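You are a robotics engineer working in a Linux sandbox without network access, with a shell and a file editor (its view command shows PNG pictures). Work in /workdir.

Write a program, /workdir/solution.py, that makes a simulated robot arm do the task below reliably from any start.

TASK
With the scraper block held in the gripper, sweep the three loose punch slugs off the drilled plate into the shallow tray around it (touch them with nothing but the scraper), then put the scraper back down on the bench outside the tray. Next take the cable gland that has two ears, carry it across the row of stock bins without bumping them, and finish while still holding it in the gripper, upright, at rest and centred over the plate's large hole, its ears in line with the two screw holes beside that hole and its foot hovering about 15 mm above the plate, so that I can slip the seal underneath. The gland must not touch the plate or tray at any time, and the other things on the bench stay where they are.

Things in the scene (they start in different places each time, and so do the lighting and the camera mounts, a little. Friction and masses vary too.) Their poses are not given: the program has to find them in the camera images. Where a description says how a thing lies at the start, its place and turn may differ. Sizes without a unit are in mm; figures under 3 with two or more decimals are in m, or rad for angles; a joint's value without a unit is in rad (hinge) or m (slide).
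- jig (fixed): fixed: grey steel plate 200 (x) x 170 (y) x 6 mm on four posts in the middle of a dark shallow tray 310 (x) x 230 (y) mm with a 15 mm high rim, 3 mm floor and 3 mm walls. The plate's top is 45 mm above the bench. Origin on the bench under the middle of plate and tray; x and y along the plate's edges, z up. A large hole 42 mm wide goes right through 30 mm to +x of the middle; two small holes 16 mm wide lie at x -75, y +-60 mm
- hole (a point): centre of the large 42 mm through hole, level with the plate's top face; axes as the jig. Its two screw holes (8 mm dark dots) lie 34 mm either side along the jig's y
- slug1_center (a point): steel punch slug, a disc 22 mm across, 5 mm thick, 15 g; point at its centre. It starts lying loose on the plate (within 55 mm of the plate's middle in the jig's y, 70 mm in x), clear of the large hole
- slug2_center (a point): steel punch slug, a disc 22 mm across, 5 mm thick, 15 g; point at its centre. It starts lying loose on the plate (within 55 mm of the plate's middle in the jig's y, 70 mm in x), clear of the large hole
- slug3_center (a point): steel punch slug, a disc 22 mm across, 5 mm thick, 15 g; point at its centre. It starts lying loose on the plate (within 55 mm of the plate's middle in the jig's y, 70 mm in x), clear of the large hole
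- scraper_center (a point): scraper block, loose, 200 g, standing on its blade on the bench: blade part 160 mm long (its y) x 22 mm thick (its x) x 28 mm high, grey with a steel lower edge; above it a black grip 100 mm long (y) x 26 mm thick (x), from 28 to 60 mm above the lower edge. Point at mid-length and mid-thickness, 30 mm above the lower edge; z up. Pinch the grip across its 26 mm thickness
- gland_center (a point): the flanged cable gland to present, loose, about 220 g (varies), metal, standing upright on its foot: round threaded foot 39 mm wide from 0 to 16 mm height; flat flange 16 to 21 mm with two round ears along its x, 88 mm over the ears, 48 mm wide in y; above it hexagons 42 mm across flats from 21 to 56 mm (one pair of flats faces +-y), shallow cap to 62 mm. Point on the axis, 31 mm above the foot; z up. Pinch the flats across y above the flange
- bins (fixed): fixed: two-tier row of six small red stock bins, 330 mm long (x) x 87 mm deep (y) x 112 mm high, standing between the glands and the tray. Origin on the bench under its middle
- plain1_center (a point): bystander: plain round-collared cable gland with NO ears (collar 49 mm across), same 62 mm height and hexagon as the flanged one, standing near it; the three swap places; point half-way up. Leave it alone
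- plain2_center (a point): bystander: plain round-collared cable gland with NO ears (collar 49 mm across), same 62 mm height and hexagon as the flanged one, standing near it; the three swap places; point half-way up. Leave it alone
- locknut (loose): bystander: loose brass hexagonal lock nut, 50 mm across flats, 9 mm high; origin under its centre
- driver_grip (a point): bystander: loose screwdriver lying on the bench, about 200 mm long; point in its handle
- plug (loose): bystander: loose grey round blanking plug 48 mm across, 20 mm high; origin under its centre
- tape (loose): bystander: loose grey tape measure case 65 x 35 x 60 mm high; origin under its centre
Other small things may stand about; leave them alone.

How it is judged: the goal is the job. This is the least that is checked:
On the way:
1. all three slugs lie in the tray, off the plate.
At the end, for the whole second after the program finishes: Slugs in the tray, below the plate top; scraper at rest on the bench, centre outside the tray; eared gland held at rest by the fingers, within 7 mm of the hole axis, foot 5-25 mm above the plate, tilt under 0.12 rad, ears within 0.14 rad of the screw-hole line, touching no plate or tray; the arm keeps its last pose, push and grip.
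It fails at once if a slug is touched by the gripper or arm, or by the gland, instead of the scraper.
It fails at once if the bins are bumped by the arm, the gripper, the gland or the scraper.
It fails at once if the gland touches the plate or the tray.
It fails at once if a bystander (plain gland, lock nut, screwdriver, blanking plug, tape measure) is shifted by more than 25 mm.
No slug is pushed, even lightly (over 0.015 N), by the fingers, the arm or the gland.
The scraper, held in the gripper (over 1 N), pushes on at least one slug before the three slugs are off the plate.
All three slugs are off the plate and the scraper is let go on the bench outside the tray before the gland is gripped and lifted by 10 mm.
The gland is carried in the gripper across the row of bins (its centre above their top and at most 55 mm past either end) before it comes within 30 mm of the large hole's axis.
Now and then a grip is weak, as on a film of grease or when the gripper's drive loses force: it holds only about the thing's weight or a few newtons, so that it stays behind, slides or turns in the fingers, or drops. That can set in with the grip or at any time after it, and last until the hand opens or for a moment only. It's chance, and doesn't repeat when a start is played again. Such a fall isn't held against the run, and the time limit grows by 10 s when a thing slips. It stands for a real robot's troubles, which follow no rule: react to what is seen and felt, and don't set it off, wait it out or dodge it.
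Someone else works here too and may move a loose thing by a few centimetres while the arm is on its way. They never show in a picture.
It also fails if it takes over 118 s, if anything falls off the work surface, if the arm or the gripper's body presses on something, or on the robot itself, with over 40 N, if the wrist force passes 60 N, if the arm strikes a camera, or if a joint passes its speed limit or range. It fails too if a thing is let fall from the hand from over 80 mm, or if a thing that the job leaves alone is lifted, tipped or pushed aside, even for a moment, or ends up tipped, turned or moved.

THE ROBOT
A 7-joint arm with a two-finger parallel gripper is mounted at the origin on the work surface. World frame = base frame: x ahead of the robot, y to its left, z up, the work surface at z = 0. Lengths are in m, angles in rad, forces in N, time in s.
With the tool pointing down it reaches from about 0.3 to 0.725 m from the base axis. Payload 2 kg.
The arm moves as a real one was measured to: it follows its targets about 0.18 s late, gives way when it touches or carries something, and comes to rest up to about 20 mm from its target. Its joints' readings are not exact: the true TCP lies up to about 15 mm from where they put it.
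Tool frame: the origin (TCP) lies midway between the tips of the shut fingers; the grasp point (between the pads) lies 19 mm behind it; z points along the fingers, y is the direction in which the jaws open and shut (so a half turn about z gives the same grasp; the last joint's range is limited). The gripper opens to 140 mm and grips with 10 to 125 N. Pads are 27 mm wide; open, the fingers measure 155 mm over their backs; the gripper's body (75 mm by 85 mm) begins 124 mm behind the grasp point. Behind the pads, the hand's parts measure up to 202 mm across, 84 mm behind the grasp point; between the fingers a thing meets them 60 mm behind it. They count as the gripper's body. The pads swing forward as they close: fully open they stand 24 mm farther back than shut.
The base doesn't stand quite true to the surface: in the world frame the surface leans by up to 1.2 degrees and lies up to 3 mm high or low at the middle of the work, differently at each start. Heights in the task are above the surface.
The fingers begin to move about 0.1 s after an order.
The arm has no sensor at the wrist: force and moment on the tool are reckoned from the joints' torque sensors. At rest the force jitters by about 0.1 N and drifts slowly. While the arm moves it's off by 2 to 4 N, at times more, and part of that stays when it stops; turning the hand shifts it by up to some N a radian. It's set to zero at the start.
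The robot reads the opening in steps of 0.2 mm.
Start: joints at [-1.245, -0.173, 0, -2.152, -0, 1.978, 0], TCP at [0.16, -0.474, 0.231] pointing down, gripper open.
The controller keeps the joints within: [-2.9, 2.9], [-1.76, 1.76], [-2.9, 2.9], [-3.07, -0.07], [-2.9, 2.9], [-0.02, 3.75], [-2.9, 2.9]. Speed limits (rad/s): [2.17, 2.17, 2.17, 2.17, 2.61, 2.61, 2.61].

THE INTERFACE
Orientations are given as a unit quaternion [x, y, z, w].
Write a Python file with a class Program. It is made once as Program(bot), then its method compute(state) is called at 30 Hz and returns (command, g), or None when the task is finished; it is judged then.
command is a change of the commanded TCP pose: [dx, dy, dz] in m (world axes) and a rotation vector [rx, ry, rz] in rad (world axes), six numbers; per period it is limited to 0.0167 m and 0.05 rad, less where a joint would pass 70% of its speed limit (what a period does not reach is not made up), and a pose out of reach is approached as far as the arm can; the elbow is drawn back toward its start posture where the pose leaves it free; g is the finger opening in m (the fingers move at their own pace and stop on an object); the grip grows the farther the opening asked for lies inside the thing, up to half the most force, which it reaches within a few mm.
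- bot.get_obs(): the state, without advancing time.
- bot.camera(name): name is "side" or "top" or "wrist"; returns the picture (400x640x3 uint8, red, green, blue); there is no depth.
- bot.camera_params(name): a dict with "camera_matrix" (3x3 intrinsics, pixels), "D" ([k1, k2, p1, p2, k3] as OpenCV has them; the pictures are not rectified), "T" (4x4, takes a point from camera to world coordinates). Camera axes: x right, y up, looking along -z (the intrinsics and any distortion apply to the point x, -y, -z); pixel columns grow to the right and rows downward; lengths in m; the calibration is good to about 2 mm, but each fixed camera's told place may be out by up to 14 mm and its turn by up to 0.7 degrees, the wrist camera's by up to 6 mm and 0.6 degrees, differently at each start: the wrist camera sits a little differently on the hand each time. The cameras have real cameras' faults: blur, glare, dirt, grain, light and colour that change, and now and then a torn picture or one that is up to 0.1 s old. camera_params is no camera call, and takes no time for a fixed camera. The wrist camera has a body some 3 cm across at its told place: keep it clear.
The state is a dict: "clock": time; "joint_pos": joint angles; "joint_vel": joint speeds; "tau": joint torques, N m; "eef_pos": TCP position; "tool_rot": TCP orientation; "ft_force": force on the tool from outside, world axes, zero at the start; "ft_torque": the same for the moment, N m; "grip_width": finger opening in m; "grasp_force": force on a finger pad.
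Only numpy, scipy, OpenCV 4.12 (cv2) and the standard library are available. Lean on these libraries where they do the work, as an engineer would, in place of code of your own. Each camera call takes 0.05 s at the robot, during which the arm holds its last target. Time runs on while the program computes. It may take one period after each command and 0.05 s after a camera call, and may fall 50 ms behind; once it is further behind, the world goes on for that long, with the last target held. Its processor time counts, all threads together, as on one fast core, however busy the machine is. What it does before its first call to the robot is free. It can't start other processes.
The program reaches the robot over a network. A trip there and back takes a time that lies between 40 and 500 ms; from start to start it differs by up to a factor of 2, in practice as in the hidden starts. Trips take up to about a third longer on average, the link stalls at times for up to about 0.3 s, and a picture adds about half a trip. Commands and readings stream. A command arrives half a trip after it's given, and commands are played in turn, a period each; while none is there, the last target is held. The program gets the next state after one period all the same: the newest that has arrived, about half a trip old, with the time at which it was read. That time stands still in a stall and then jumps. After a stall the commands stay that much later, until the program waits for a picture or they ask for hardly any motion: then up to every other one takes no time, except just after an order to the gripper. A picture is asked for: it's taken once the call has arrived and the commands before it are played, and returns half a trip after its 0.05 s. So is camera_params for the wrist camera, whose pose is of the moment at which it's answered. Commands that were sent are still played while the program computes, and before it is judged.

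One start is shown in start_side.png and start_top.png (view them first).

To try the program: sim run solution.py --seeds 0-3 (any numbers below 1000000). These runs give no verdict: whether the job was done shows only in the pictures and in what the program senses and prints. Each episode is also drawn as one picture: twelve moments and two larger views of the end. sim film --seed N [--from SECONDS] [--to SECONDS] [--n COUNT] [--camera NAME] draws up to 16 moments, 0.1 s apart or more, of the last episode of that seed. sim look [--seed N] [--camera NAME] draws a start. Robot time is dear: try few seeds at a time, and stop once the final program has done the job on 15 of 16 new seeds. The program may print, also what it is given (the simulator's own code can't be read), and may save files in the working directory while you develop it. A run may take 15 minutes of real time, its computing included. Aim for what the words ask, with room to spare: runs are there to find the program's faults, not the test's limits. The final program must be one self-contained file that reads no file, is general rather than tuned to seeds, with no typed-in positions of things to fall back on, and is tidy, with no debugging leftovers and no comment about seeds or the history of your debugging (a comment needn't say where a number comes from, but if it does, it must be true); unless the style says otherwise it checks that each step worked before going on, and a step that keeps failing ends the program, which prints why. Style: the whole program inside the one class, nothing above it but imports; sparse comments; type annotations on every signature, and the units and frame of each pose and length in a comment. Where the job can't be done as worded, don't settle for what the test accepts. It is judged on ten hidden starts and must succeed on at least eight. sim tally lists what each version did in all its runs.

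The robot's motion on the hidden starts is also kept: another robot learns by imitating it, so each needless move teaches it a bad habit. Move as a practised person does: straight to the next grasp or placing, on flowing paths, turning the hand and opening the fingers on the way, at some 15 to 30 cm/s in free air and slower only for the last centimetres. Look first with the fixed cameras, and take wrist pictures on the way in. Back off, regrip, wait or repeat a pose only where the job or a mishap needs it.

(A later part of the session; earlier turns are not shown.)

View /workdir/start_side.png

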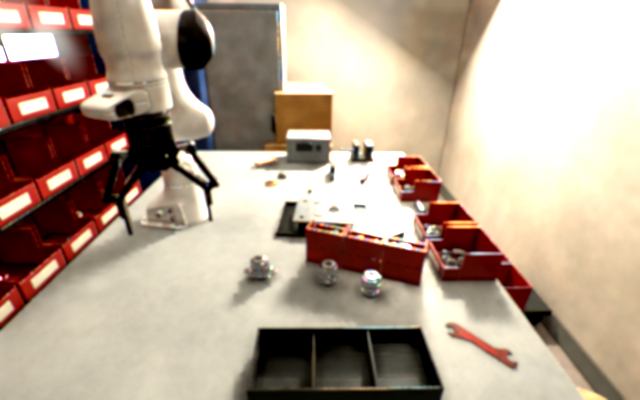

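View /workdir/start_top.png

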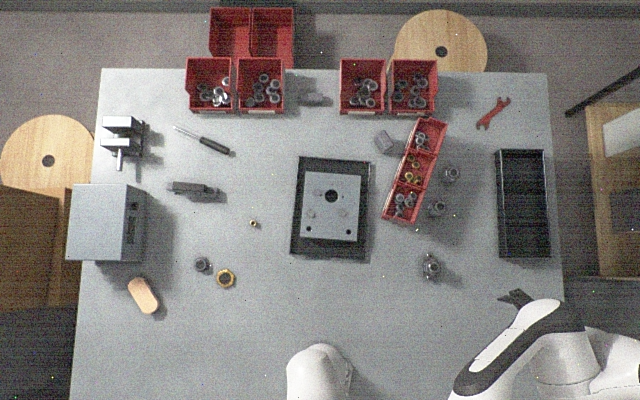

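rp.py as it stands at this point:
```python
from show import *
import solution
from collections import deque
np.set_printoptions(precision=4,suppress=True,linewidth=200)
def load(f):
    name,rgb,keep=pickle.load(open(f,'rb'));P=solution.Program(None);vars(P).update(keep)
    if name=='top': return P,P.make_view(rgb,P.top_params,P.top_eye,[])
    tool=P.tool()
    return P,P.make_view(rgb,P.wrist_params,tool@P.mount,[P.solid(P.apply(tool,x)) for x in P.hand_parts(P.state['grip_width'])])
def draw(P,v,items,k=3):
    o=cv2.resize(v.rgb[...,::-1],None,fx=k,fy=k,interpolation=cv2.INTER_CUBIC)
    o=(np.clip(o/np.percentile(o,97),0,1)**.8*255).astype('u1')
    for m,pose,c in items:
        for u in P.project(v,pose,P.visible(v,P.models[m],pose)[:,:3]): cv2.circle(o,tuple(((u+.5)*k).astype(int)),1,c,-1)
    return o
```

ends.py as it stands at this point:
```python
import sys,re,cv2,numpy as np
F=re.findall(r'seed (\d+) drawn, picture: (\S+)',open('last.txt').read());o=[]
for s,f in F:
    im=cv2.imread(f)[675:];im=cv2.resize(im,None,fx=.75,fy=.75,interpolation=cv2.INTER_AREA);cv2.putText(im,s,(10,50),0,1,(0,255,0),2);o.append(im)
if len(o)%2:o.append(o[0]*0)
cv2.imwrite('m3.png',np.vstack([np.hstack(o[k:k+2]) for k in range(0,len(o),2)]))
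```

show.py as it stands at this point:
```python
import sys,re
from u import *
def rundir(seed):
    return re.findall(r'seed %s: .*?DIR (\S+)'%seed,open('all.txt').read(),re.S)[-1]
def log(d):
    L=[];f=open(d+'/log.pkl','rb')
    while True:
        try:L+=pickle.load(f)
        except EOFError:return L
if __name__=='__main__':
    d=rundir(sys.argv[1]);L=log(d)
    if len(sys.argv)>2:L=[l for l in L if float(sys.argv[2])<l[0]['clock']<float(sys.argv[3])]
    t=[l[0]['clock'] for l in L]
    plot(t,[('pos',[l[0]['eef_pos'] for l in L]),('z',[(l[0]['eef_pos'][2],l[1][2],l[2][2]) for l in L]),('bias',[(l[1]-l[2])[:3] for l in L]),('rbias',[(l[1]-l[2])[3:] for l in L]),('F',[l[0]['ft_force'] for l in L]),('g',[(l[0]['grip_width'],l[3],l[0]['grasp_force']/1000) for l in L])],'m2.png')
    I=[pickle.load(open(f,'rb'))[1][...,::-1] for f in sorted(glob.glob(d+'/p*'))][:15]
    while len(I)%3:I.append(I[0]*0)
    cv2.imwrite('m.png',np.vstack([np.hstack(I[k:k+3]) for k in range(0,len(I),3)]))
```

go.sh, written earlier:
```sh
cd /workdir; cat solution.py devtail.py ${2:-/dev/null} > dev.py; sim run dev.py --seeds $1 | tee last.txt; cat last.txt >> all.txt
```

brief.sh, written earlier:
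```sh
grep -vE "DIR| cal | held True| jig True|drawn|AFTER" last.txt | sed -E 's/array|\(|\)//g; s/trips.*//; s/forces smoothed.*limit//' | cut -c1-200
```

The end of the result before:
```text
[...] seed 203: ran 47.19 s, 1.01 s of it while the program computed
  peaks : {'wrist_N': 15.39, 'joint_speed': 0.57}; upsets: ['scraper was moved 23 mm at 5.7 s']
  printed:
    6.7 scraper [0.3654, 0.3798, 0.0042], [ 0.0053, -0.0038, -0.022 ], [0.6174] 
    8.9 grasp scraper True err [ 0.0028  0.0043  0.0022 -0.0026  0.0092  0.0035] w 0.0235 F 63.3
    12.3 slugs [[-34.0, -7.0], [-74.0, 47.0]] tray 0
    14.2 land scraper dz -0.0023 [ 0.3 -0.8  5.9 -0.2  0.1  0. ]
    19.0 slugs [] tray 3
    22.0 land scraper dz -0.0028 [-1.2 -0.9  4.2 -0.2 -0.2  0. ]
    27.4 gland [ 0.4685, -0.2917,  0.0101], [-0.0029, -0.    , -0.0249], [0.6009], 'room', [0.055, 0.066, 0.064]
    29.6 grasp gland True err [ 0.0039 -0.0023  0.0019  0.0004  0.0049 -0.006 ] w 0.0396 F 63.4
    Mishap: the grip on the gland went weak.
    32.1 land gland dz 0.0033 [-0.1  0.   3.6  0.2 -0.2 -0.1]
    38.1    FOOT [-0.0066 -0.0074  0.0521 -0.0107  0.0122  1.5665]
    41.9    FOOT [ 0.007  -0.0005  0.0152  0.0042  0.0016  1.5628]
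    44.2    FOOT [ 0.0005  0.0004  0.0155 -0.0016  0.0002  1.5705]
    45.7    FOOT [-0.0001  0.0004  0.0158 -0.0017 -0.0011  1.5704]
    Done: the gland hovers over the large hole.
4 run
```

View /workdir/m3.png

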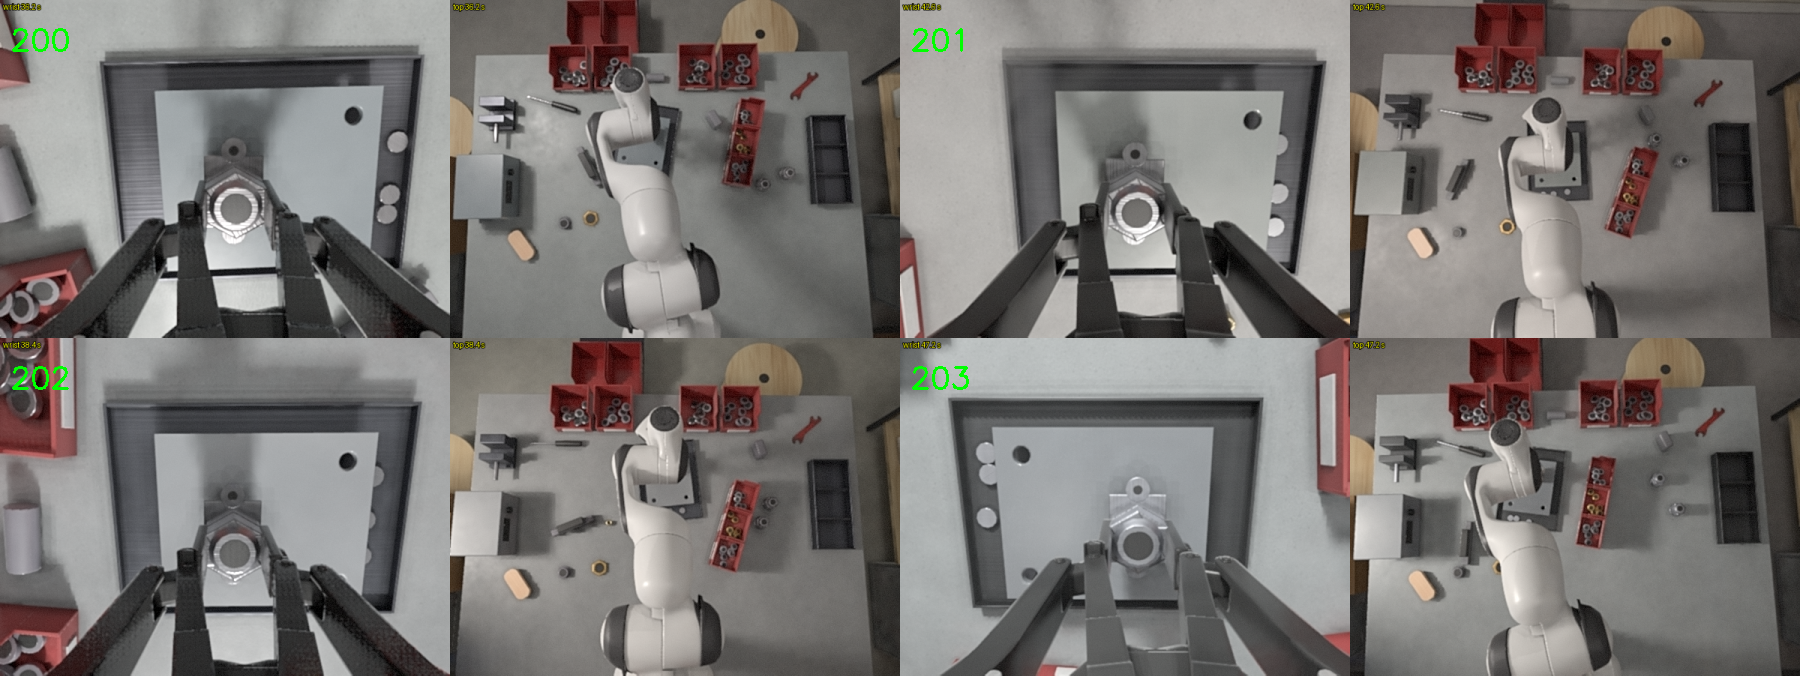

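```bash
cd /workdir && cat > t23.py <<'E'
from rp import *
for sd in sys.argv[1:]:
    d=rundir(sd);F=[]
    for f in sorted(glob.glob(d+'/p*')):
        n,rgb,k=pickle.load(open(f,'rb'))
        if k['held']=='gland':F.append((f,k))
    F=F[:-2];L=log(d)
    out=[]
    for f,k in F[-3:]:
        P,v=load(f);t=P.tool();st=P.state
        foot=lambda:(np.linalg.inv(P.jig@P.frame(.03,0,.045))@t@P.in_hand)[:3,3]*1e3
        a=foot();P.find_held(v);b=foot();P.find_jig(v);c=foot()
        out.append('pred %s held %s jig %s v%.3f'%(a.round(),(b-a).round(),(c-b).round(),np.abs(st['joint_vel']).max()))
    print(sd,*out,sep=' | ')
E
OMP_NUM_THREADS=1 python3 t23.py 12 13 14 15 16 17 18 19 20 21 30 31 32 200 201 202 203
```

```text
12 | pred [-3. -5. 49.] held [-0. -4.  2.] jig [-5.  2.  3.] v0.048 | pred [ 3. -3. 15.] held [-0.  0. -1.] jig [3. 0. 2.] v0.017 | pred [ 1.  1. 13.] held [-0. -0.  0.] jig [ 1. -1. -1.] v0.008
13 | pred [-7. -5. 50.] held [-0.  2. -0.] jig [-3. -2.  1.] v0.031 | pred [ 3. -1. 15.] held [ 0. -0. -1.] jig [ 4. -2.  2.] v0.011 | pred [-0. -0. 15.] held [0. 0. 0.] jig [-1. -0. -0.] v0.009
14 | pred [-9.  1. 49.] held [-0.  1. -0.] jig [-2.  1.  4.] v0.018 | pred [ 0. -3. 15.] held [-0.  0. -0.] jig [ 1. -2.  0.] v0.005 | pred [ 1. -1. 15.] held [ 0. -0. -0.] jig [ 0. -0.  0.] v0.003
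15 | pred [-1. -5. 50.] held [0. 5. 3.] jig [-3.  1.  0.] v0.049 | pred [ 3. -1. 13.] held [-0. -0. -1.] jig [ 3. -0.  1.] v0.029 | pred [ 1. -0. 15.] held [0. 0. 0.] jig [ 1. -1. -0.] v0.012
16 | pred [-6. -3. 51.] held [-3. -2. -3.] jig [-2.  1. -1.] v0.035 | pred [ 2. -0. 14.] held [-0. -0.  1.] jig [ 2. -1.  2.] v0.028 | pred [ 1. -2. 15.] held [ 0.  0. -0.] jig [ 0. -0. -0.] v0.004
17 | pred [-6. -3. 49.] held [0. 4. 6.] jig [-4. -2.  1.] v0.044 | pred [ 2. -3. 14.] held [-0.  0.  0.] jig [ 3. -2.  1.] v0.011 | pred [-0. -0. 15.] held [ 0. -0. -0.] jig [-1.  0. -0.] v0.003
18 | pred [-7. -6. 48.] held [-2.  1. -1.] jig [-0. -0.  2.] v0.044 | pred [ 1. -1. 15.] held [-0.  0.  1.] jig [ 1. -1.  0.] v0.020
19 | pred [-4. -4. 50.] held [-2.  0.  4.] jig [-3.  0.  1.] v0.017 | pred [ 2.  0. 14.] held [ 0. -0. -0.] jig [ 3. -1.  1.] v0.006 | pred [ 1. -0. 15.] held [ 0. -0. -0.] jig [0. 0. 0.] v0.006
20 | pred [-10.  -5.  47.] held [-0. -1.  5.] jig [-3.  3.  3.] v0.045 | pred [ 1. -2. 16.] held [-0.  0. -0.] jig [ 2. -1. -0.] v0.020 | pred [ 2.  0. 15.] held [-0. -0.  0.] jig [ 0. -1.  0.] v0.008
21 | pred [-3. -2. 48.] held [-0.  1.  0.] jig [-0.  1. -1.] v0.013 | pred [-0.  0. 15.] held [-0.  1. -3.] jig [-0. -1.  2.] v0.005
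30 | pred [-9. -2. 50.] held [1. 1. 0.] jig [0. 0. 0.] v0.034 | pred [ 0. -2. 14.] held [-0. -0.  1.] jig [ 1. -2.  0.] v0.027 | pred [ 1. -0. 15.] held [-0.  0. -0.] jig [ 0. -0. -0.] v0.008
31 | pred [-4. -1. 50.] held [0. 1. 4.] jig [-5. -2.  2.] v0.066 | pred [ 2. -1. 14.] held [-0.  0.  1.] jig [ 2. -2.  2.] v0.038 | pred [ 0. -0. 15.] held [ 0. -0. -1.] jig [-0. -0. -1.] v0.011
32 | pred [-4. -4. 51.] held [-0. -1. -2.] jig [-5.  1.  1.] v0.026 | pred [ 4. -3. 14.] held [-0.  0. -1.] jig [ 3. -1.  2.] v0.006 | pred [ 0. -0. 14.] held [ 0. -0.  0.] jig [ 1. -1. -0.] v0.006
200 | pred [-8. -7. 46.] held [-0. -1.  2.] jig [-4.  4.  4.] v0.061 | pred [ 0. -0. 15.] held [-0.  0. -1.] jig [ 3. -2.  1.] v0.019
201 | pred [-7. -3. 51.] held [-0.  1.  0.] jig [-3.  1.  1.] v0.036 | pred [ 2. -2. 14.] held [-0. -0.  0.] jig [ 2. -1.  1.] v0.013 | pred [ 0. -0. 14.] held [ 0.  0. -0.] jig [ 1. -0. -0.] v0.005
202 | pred [-7. -1. 46.] held [ 0. -1. -3.] jig [-2.  2.  2.] v0.036 | pred [ 1. -4. 16.] held [-0.  0. -1.] jig [ 1. -2. -0.] v0.011 | pred [ 1. -0. 15.] held [-0.  0. -0.] jig [ 0. -0. -0.] v0.007
203 | pred [-4. -9. 49.] held [0. 3. 1.] jig [-3. -1.  3.] v0.022 | pred [ 4.  1. 15.] held [ 0. -0. -1.] jig [ 3. -1.  1.] v0.004 | pred [ 0.  0. 15.] held [-0.  0.  1.] jig [ 0. -0. -0.] v0.005
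```

```bash
cd /workdir && cat > t24.py <<'E'
from rp import *
o=[]
for sd in (201,203):
    for f in sorted(glob.glob(rundir(sd)+'/p*')):
        n,rgb,k=pickle.load(open(f,'rb'))
        if k['held']=='scraper': o.append(cv2.resize(rgb[...,::-1],None,fx=1.4,fy=1.4));break
cv2.imwrite('m.png',np.hstack(o))
E
python3 t24.py
```

View /workdir/m.png

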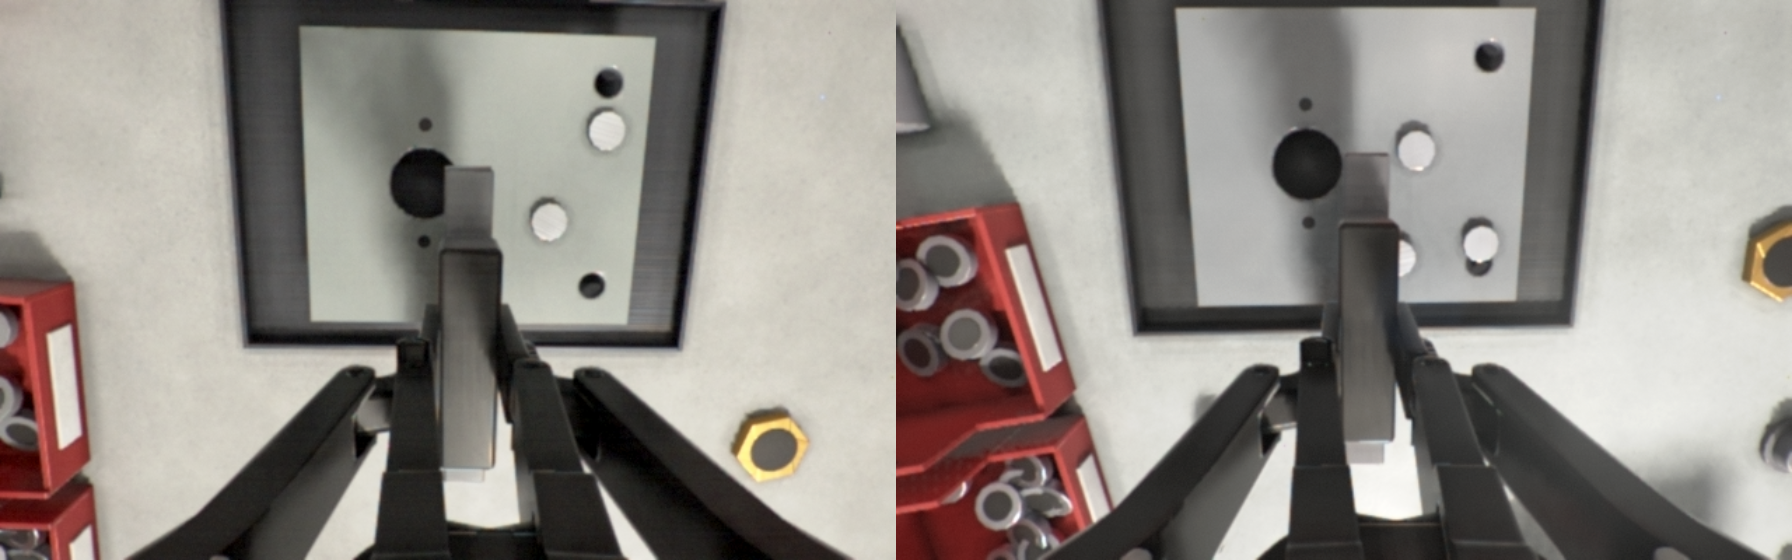

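```bash
cd /workdir && md5sum solution.py; sim run solution.py --seeds 300-303 > last.txt; cat last.txt >> final.txt; bash brief.sh; sim run solution.py --seeds 304-307 > l2.txt; cat l2.txt >> final.txt; cat l2.txt >> last.txt; sed -E 's/forces smoothed.*limit//' l2.txt | grep -v drawn; python3 ends.py
```

View /workdir/m3.png

```text
2296b586eb13096c200f05db558343d6  solution.py
seed 300: ran 41.36 s, 0.92 s of it while the program computed
  peaks : {'wrist_N': 15.03, 'joint_speed': 0.31}; upsets: ['scraper was moved 15 mm at 4.8 s']
  printed:
    Mishap: the grip on the gland went weak.
    Done: the gland hovers over the large hole.
seed 301: ran 42.8 s, 0.8 s of it while the program computed
  peaks : {'wrist_N': 33.39, 'joint_speed': 0.35}; upsets: ['scraper was moved 23 mm at 5.8 s']
  printed:
    Done: the gland hovers over the large hole.
seed 302: ran 53.3 s, 1.24 s of it while the program computed
  peaks : {'wrist_N': 14.52, 'joint_speed': 0.42}; upsets: ['scraper was moved 35 mm at 6.4 s']
  printed:
    Mishap: the grip on the scraper went weak.
    Mishap: the scraper slipped out of the fingers.
    Mishap: the grip on the scraper went weak.
    Done: the gland hovers over the large hole.
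seed 303: ran 41.52 s, 0.84 s of it while the program computed
  peaks : {'wrist_N': 9.35, 'joint_speed': 0.58}
  printed:
    Done: the gland hovers over the large hole.
4 run
seed 304: ran (38.91 s, 0.73 s of it while the program computed)
  peaks (): {'wrist_N': 9.91, 'joint_speed': 0.48}
  printed:
    Done: the gland hovers over the large hole.
seed 305: ran (24.73 s, 2.25 s of it while the program computed)
  peaks (): {'wrist_N': 2.05, 'joint_speed': 0.48}; upsets: ['scraper was moved 32 mm at 4.7 s']
  printed:
    The scraper is not where expected: looking wider.
    The scraper is not where expected: looking wider.
    The scraper is not where expected: looking wider.
    The scraper is not where expected: looking wider.
    The scraper is not where expected: looking wider.
    The scraper is not where expected: looking wider.
    The scraper is not where expected: looking wider.
    The scraper is not where expected: looking wider.
    Stopped: could not find the scraper standing and grip it.
seed 306: ran (41.03 s, 0.8 s of it while the program computed)
  peaks (): {'wrist_N': 15.01, 'joint_speed': 0.33}; upsets: ['scraper was moved 31 mm at 5.6 s']
  printed:
    Done: the gland hovers over the large hole.
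seed 307: ran (45.75 s, 0.86 s of it while the program computed)
  peaks (): {'wrist_N': 10.89, 'joint_speed': 0.58}
  printed:
    Done: the gland hovers over the large hole.
4 run
```

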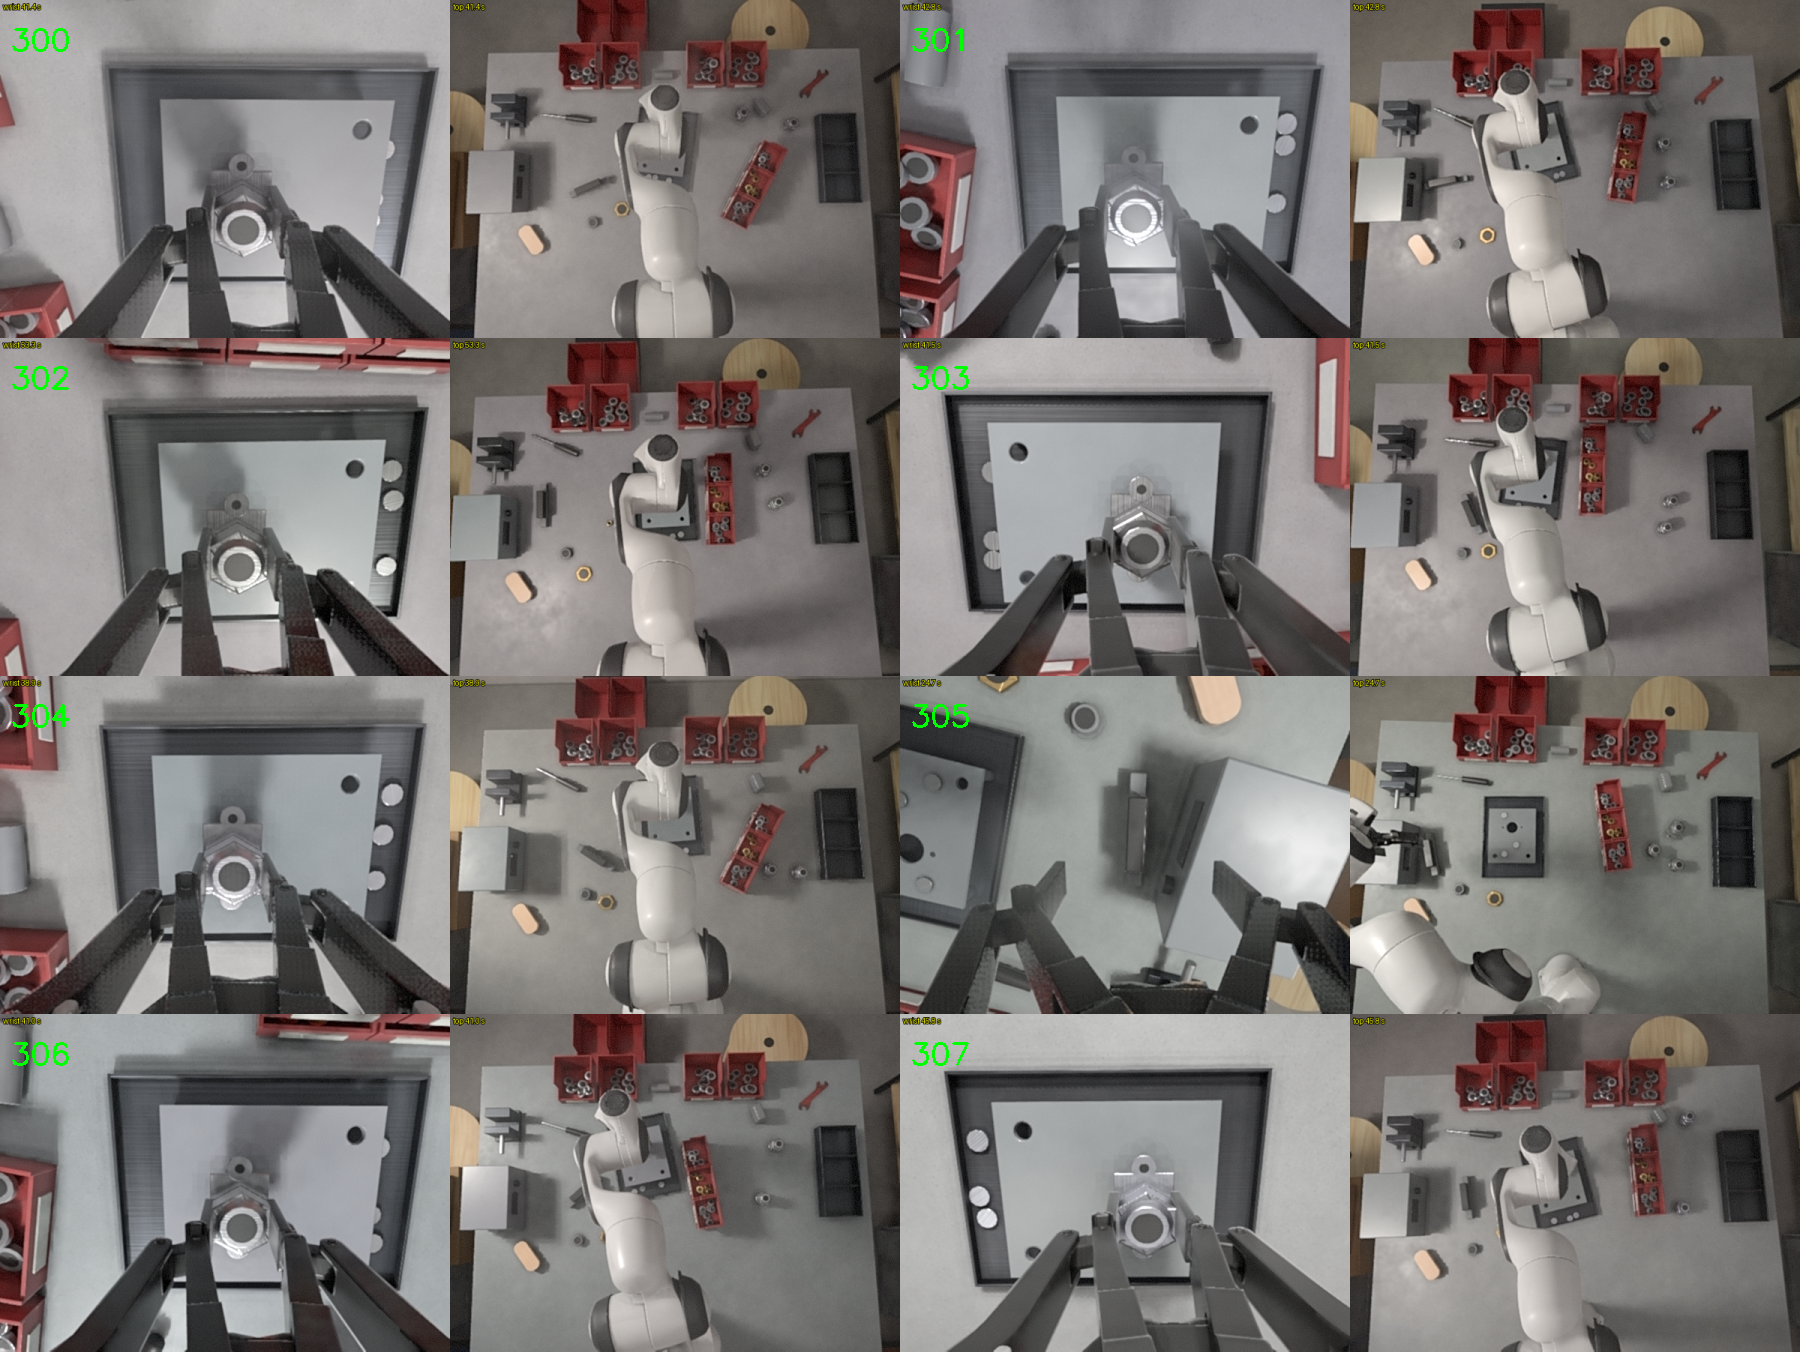

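```bash
cd /workdir && sim film --seed 301 --from 6 --to 24 --n 16 --camera side; bash go.sh 301,305 >/dev/null; bash brief.sh; python3 show.py 301; cp m2.png m4.png; python3 show.py 305
```

View /workdir/m.png

View /workdir/m4.png

```text
picture: /workdir/pics/part_3_301.png
seed 301: ran 42.73 s, 0.8 s of it while the program computed
  peaks : {'wrist_N': 29.09, 'joint_speed': 0.35}; upsets: ['scraper was moved 23 mm at 5.7 s']
  printed:
    7.0 scraper [ 0.4507,  0.4575, -0.0238], [ 0.0482,  0.0253, -0.0374], [0.6233] 
    9.3 grasp scraper True err [ 0.0014 -0.0017  0.0029 -0.0093 -0.0063  0.0024] w 0.0251 F 61.1
    12.4 slugs [[75.0, 30.0], [-73.0, -44.0], [28.0, -52.0]] tray 0
    14.2 land scraper dz -0.0012 [ 0.3  1.5  4.5 -0.4 -0.1 -0.3]
    18.8 slugs [] tray 3
    21.6 land scraper dz 0.0266 [-0.  -0.1  4.2 -0.2 -0.2 -0. ]
    27.4 gland [ 0.5222, -0.4418,  0.0052], [-0.0075, -0.0024, -0.046 ], [0.656], 'room', [0.04, 0.032, 0.039]
    29.6 grasp gland True err [ 0.0018 -0.0021  0.0037  0.0024  0.0049  0.007 ] w 0.0394 F 62.7
    34.1    FOOT [-0.0092 -0.003   0.0473 -0.0602  0.0565  1.5727]
    37.6    FOOT [ 0.0055 -0.0023  0.0137  0.0002  0.0083  1.5702]
    40.4    FOOT [ 0.0006 -0.0005  0.0152  0.0001  0.0016  1.5715]
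    41.2    FOOT [ 0.0003 -0.0005  0.0153 -0.0002  0.0014  1.5727]
    Done: the gland hovers over the large hole.
seed 305: ran 25.88 s, 2.02 s of it while the program computed
  peaks : {'wrist_N': 6.24, 'joint_speed': 0.48}; upsets: ['scraper was moved 32 mm at 4.5 s']
  printed:
    6.3 scraper None 
    The scraper is not where expected: looking wider.
    8.1 scraper None 
    The scraper is not where expected: looking wider.
    10.1 scraper None 
    The scraper is not where expected: looking wider.
    12.9 scraper None 
    The scraper is not where expected: looking wider.
    15.8 scraper None 
    The scraper is not where expected: looking wider.
    17.6 scraper [0.4702, 0.5099, 0.0092], [ 0.0699, -0.0561, -0.1565], [0.332] 
    19.6 scraper None 
    The scraper is not where expected: looking wider.
    21.5 scraper None 
    The scraper is not where expected: looking wider.
    24.2 scraper None 
    The scraper is not where expected: looking wider.
    Stopped: could not find the scraper standing and grip it.
2 run
```

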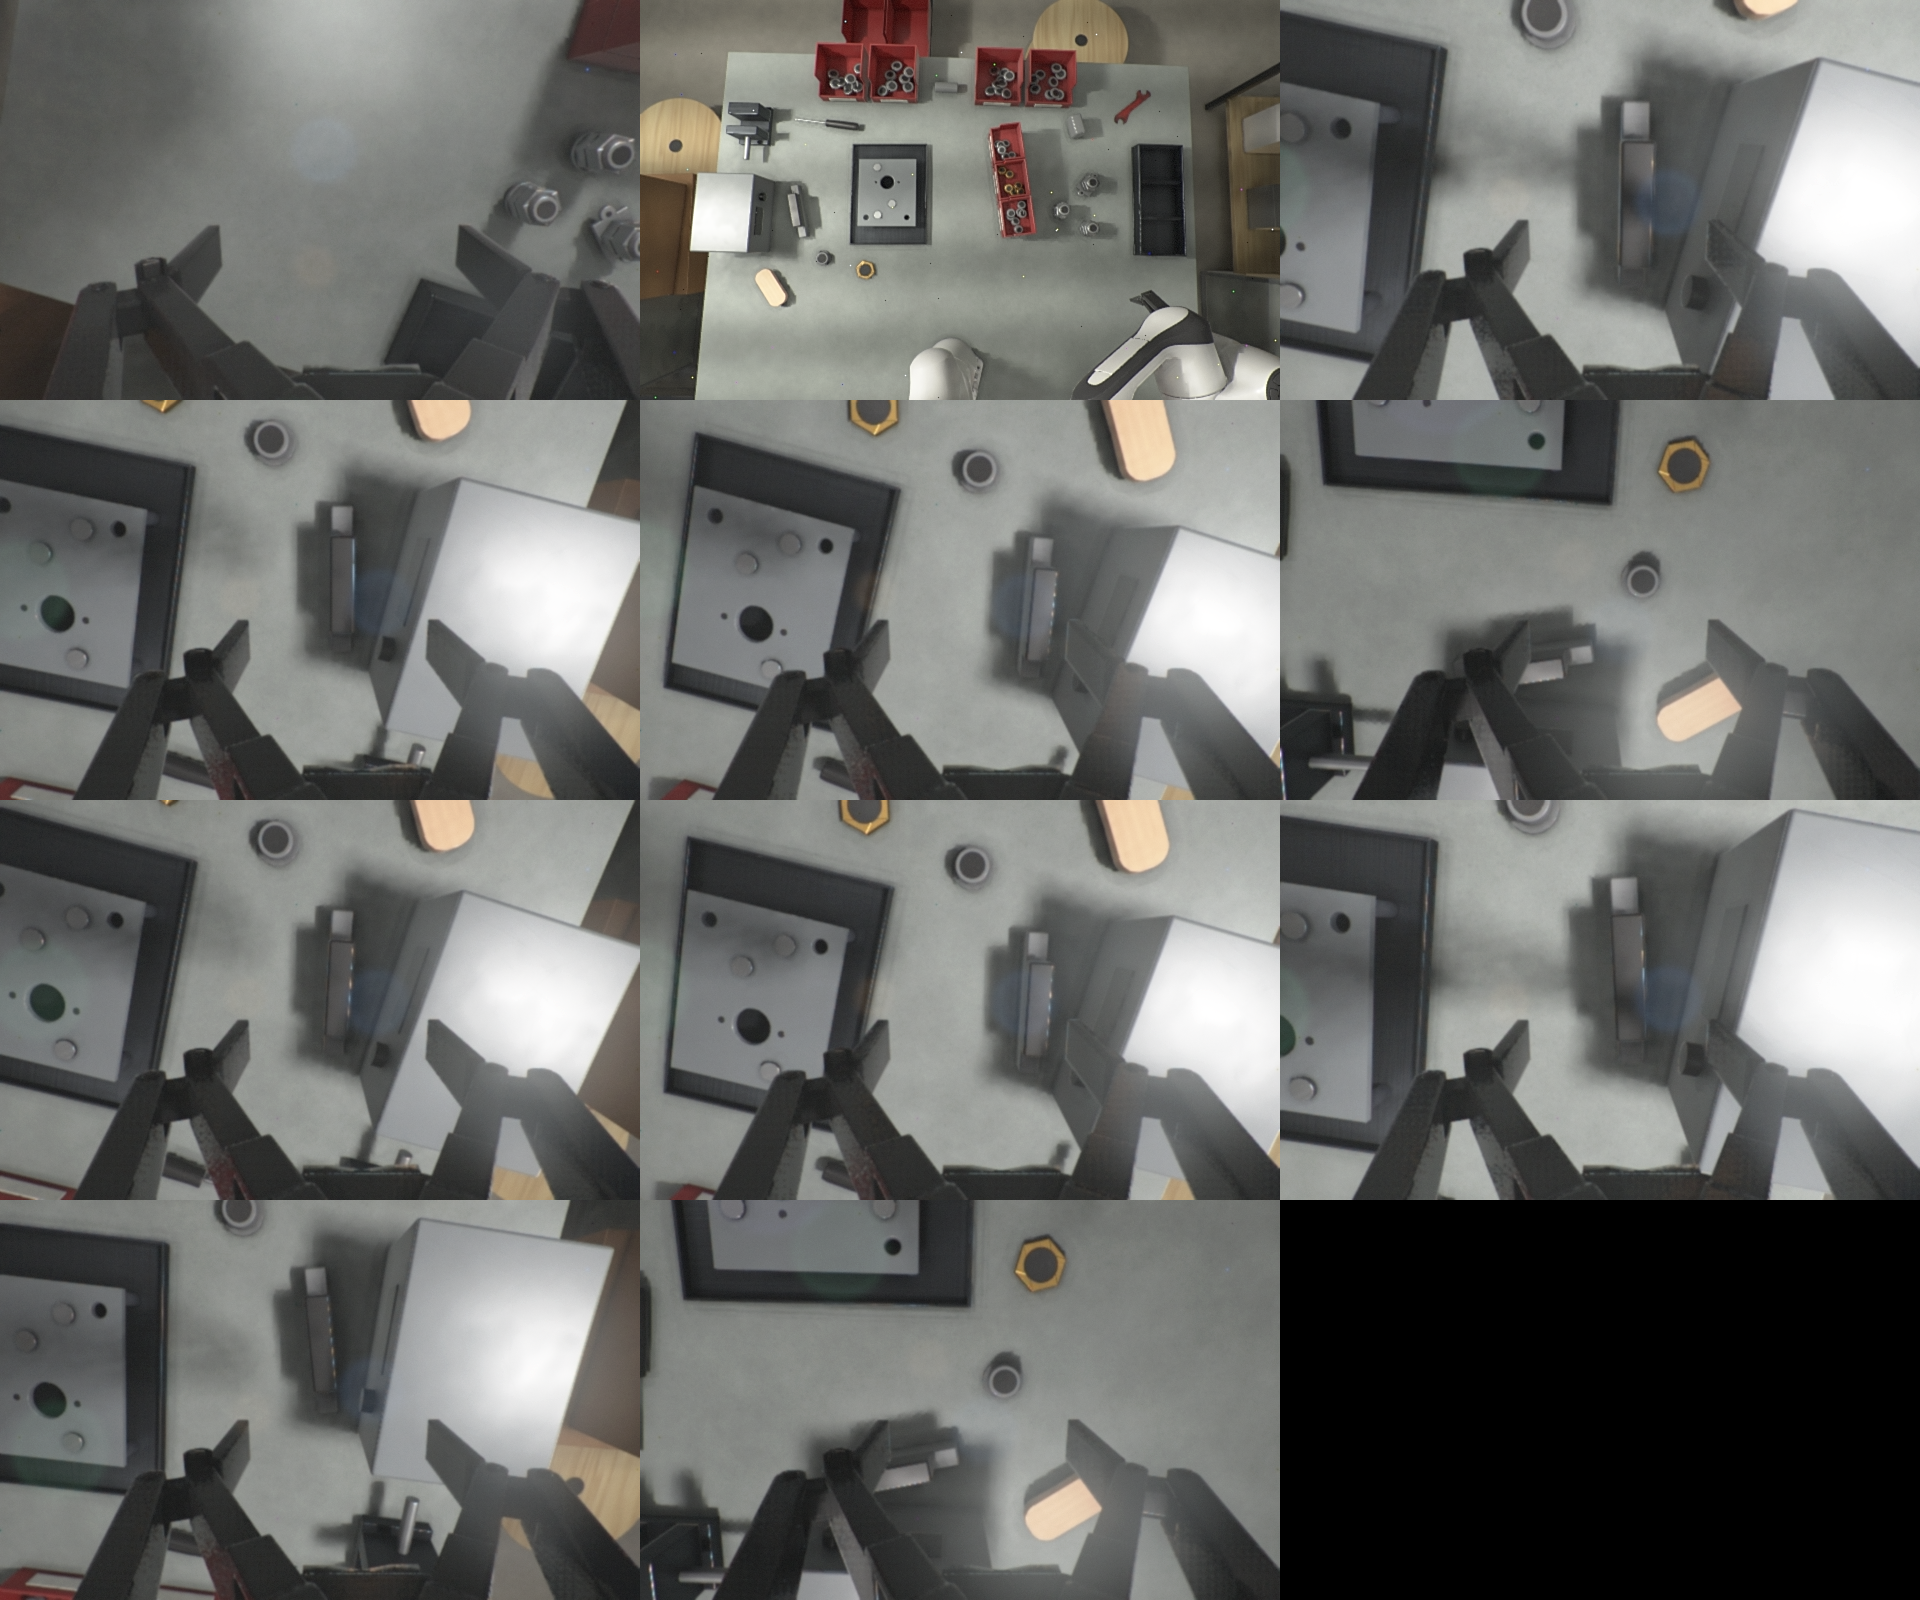

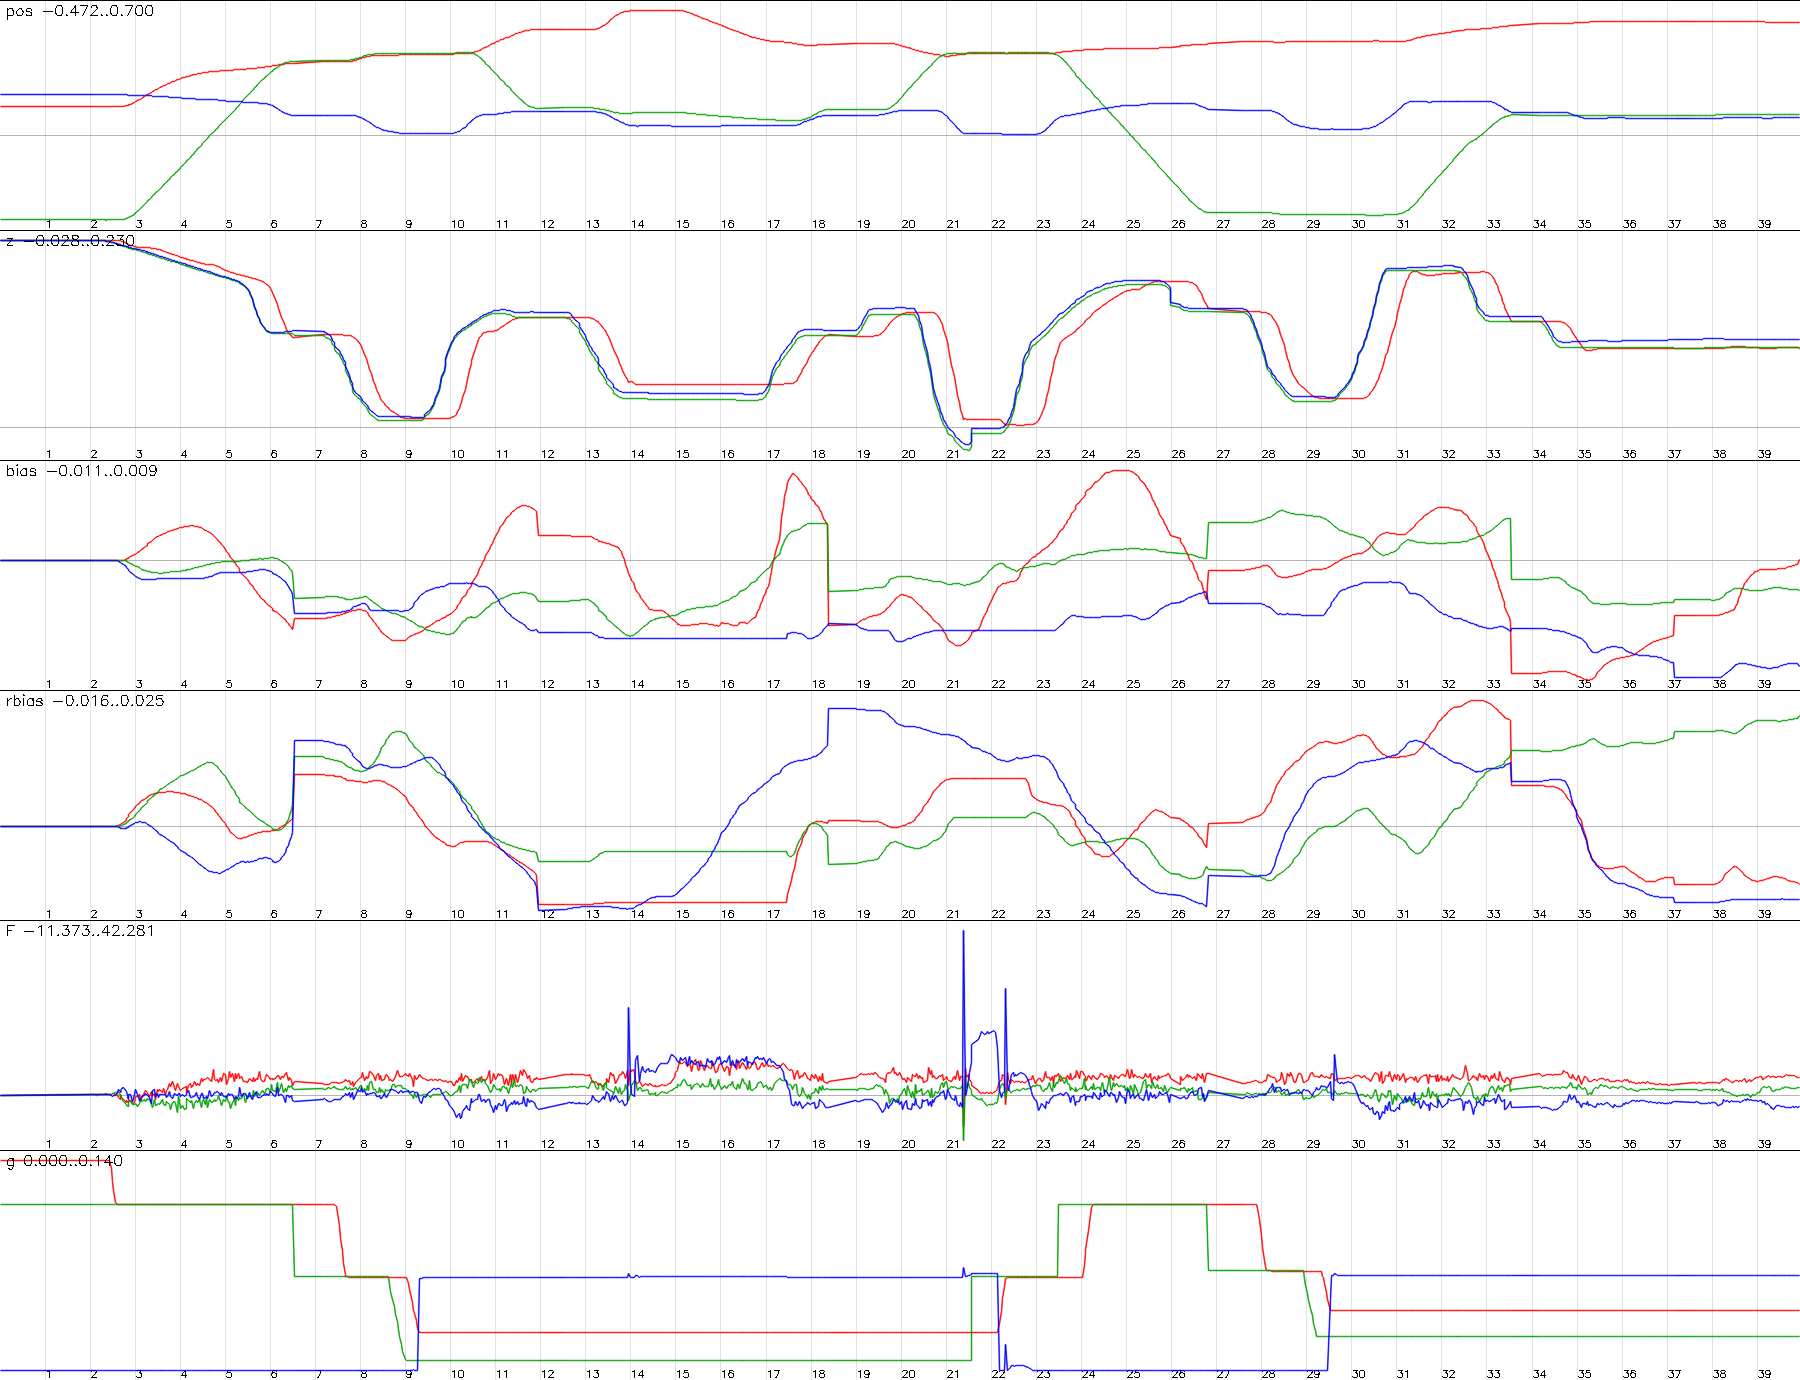

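```bash
cd /workdir && cat > t25.py <<'E'
from rp import *
o=[]
for sd,n in ((301,3),(305,3),(305,4),(305,5),(305,9),(305,10)):
    P,v=load(rundir(sd)+'/p%02d.pkl'%n);g=P.guesses['scraper'][0]
    fs=P.fit_scraper;F=[];me=P.match_ends;En=[]
    def m(*a): r=me(*a);En.append(r[1]);return r
    def f(v,p):
        r=fs(v,p);F.append((*r,En[-1],p));return r
    P.fit_scraper=f;P.match_ends=m
    r=P.find_scraper(v,g,P.tool()[2,3]>.17);F.sort(key=lambda f:-f[1]);print(sd,n,g[:3,3],round(v.noise,1),[(p[:3,3].round(3),round(float(s),2),round(e,2)) for p,s,e,_ in F[:3]])
    im=draw(P,v,[('scraper',F[0][0],(0,255,0))],3);o.append(im[150:1000,700:1350])
cv2.imwrite('m.png',np.vstack([np.hstack(o[:3]),np.hstack(o[3:])]))
E
ls $(python3 -c "
from show import *;print(rundir(301))"); OMP_NUM_THREADS=1 python3 t25.py
```

View /workdir/m.png

```text
log.pkl
p01.pkl
p02.pkl
p03.pkl
p04.pkl
p05.pkl
p06.pkl
p07.pkl
p08.pkl
p09.pkl
p10.pkl
p11.pkl
p12.pkl
p13.pkl
Traceback (most recent call last):
  File "/workdir/t25.py", line 4, in <module>
    P,v=load(rundir(sd)+'/p%02d.pkl'%n);g=P.guesses['scraper'][0]
                                          ^^^^^^^^^
AttributeError: 'Program' object has no attribute 'guesses'
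```

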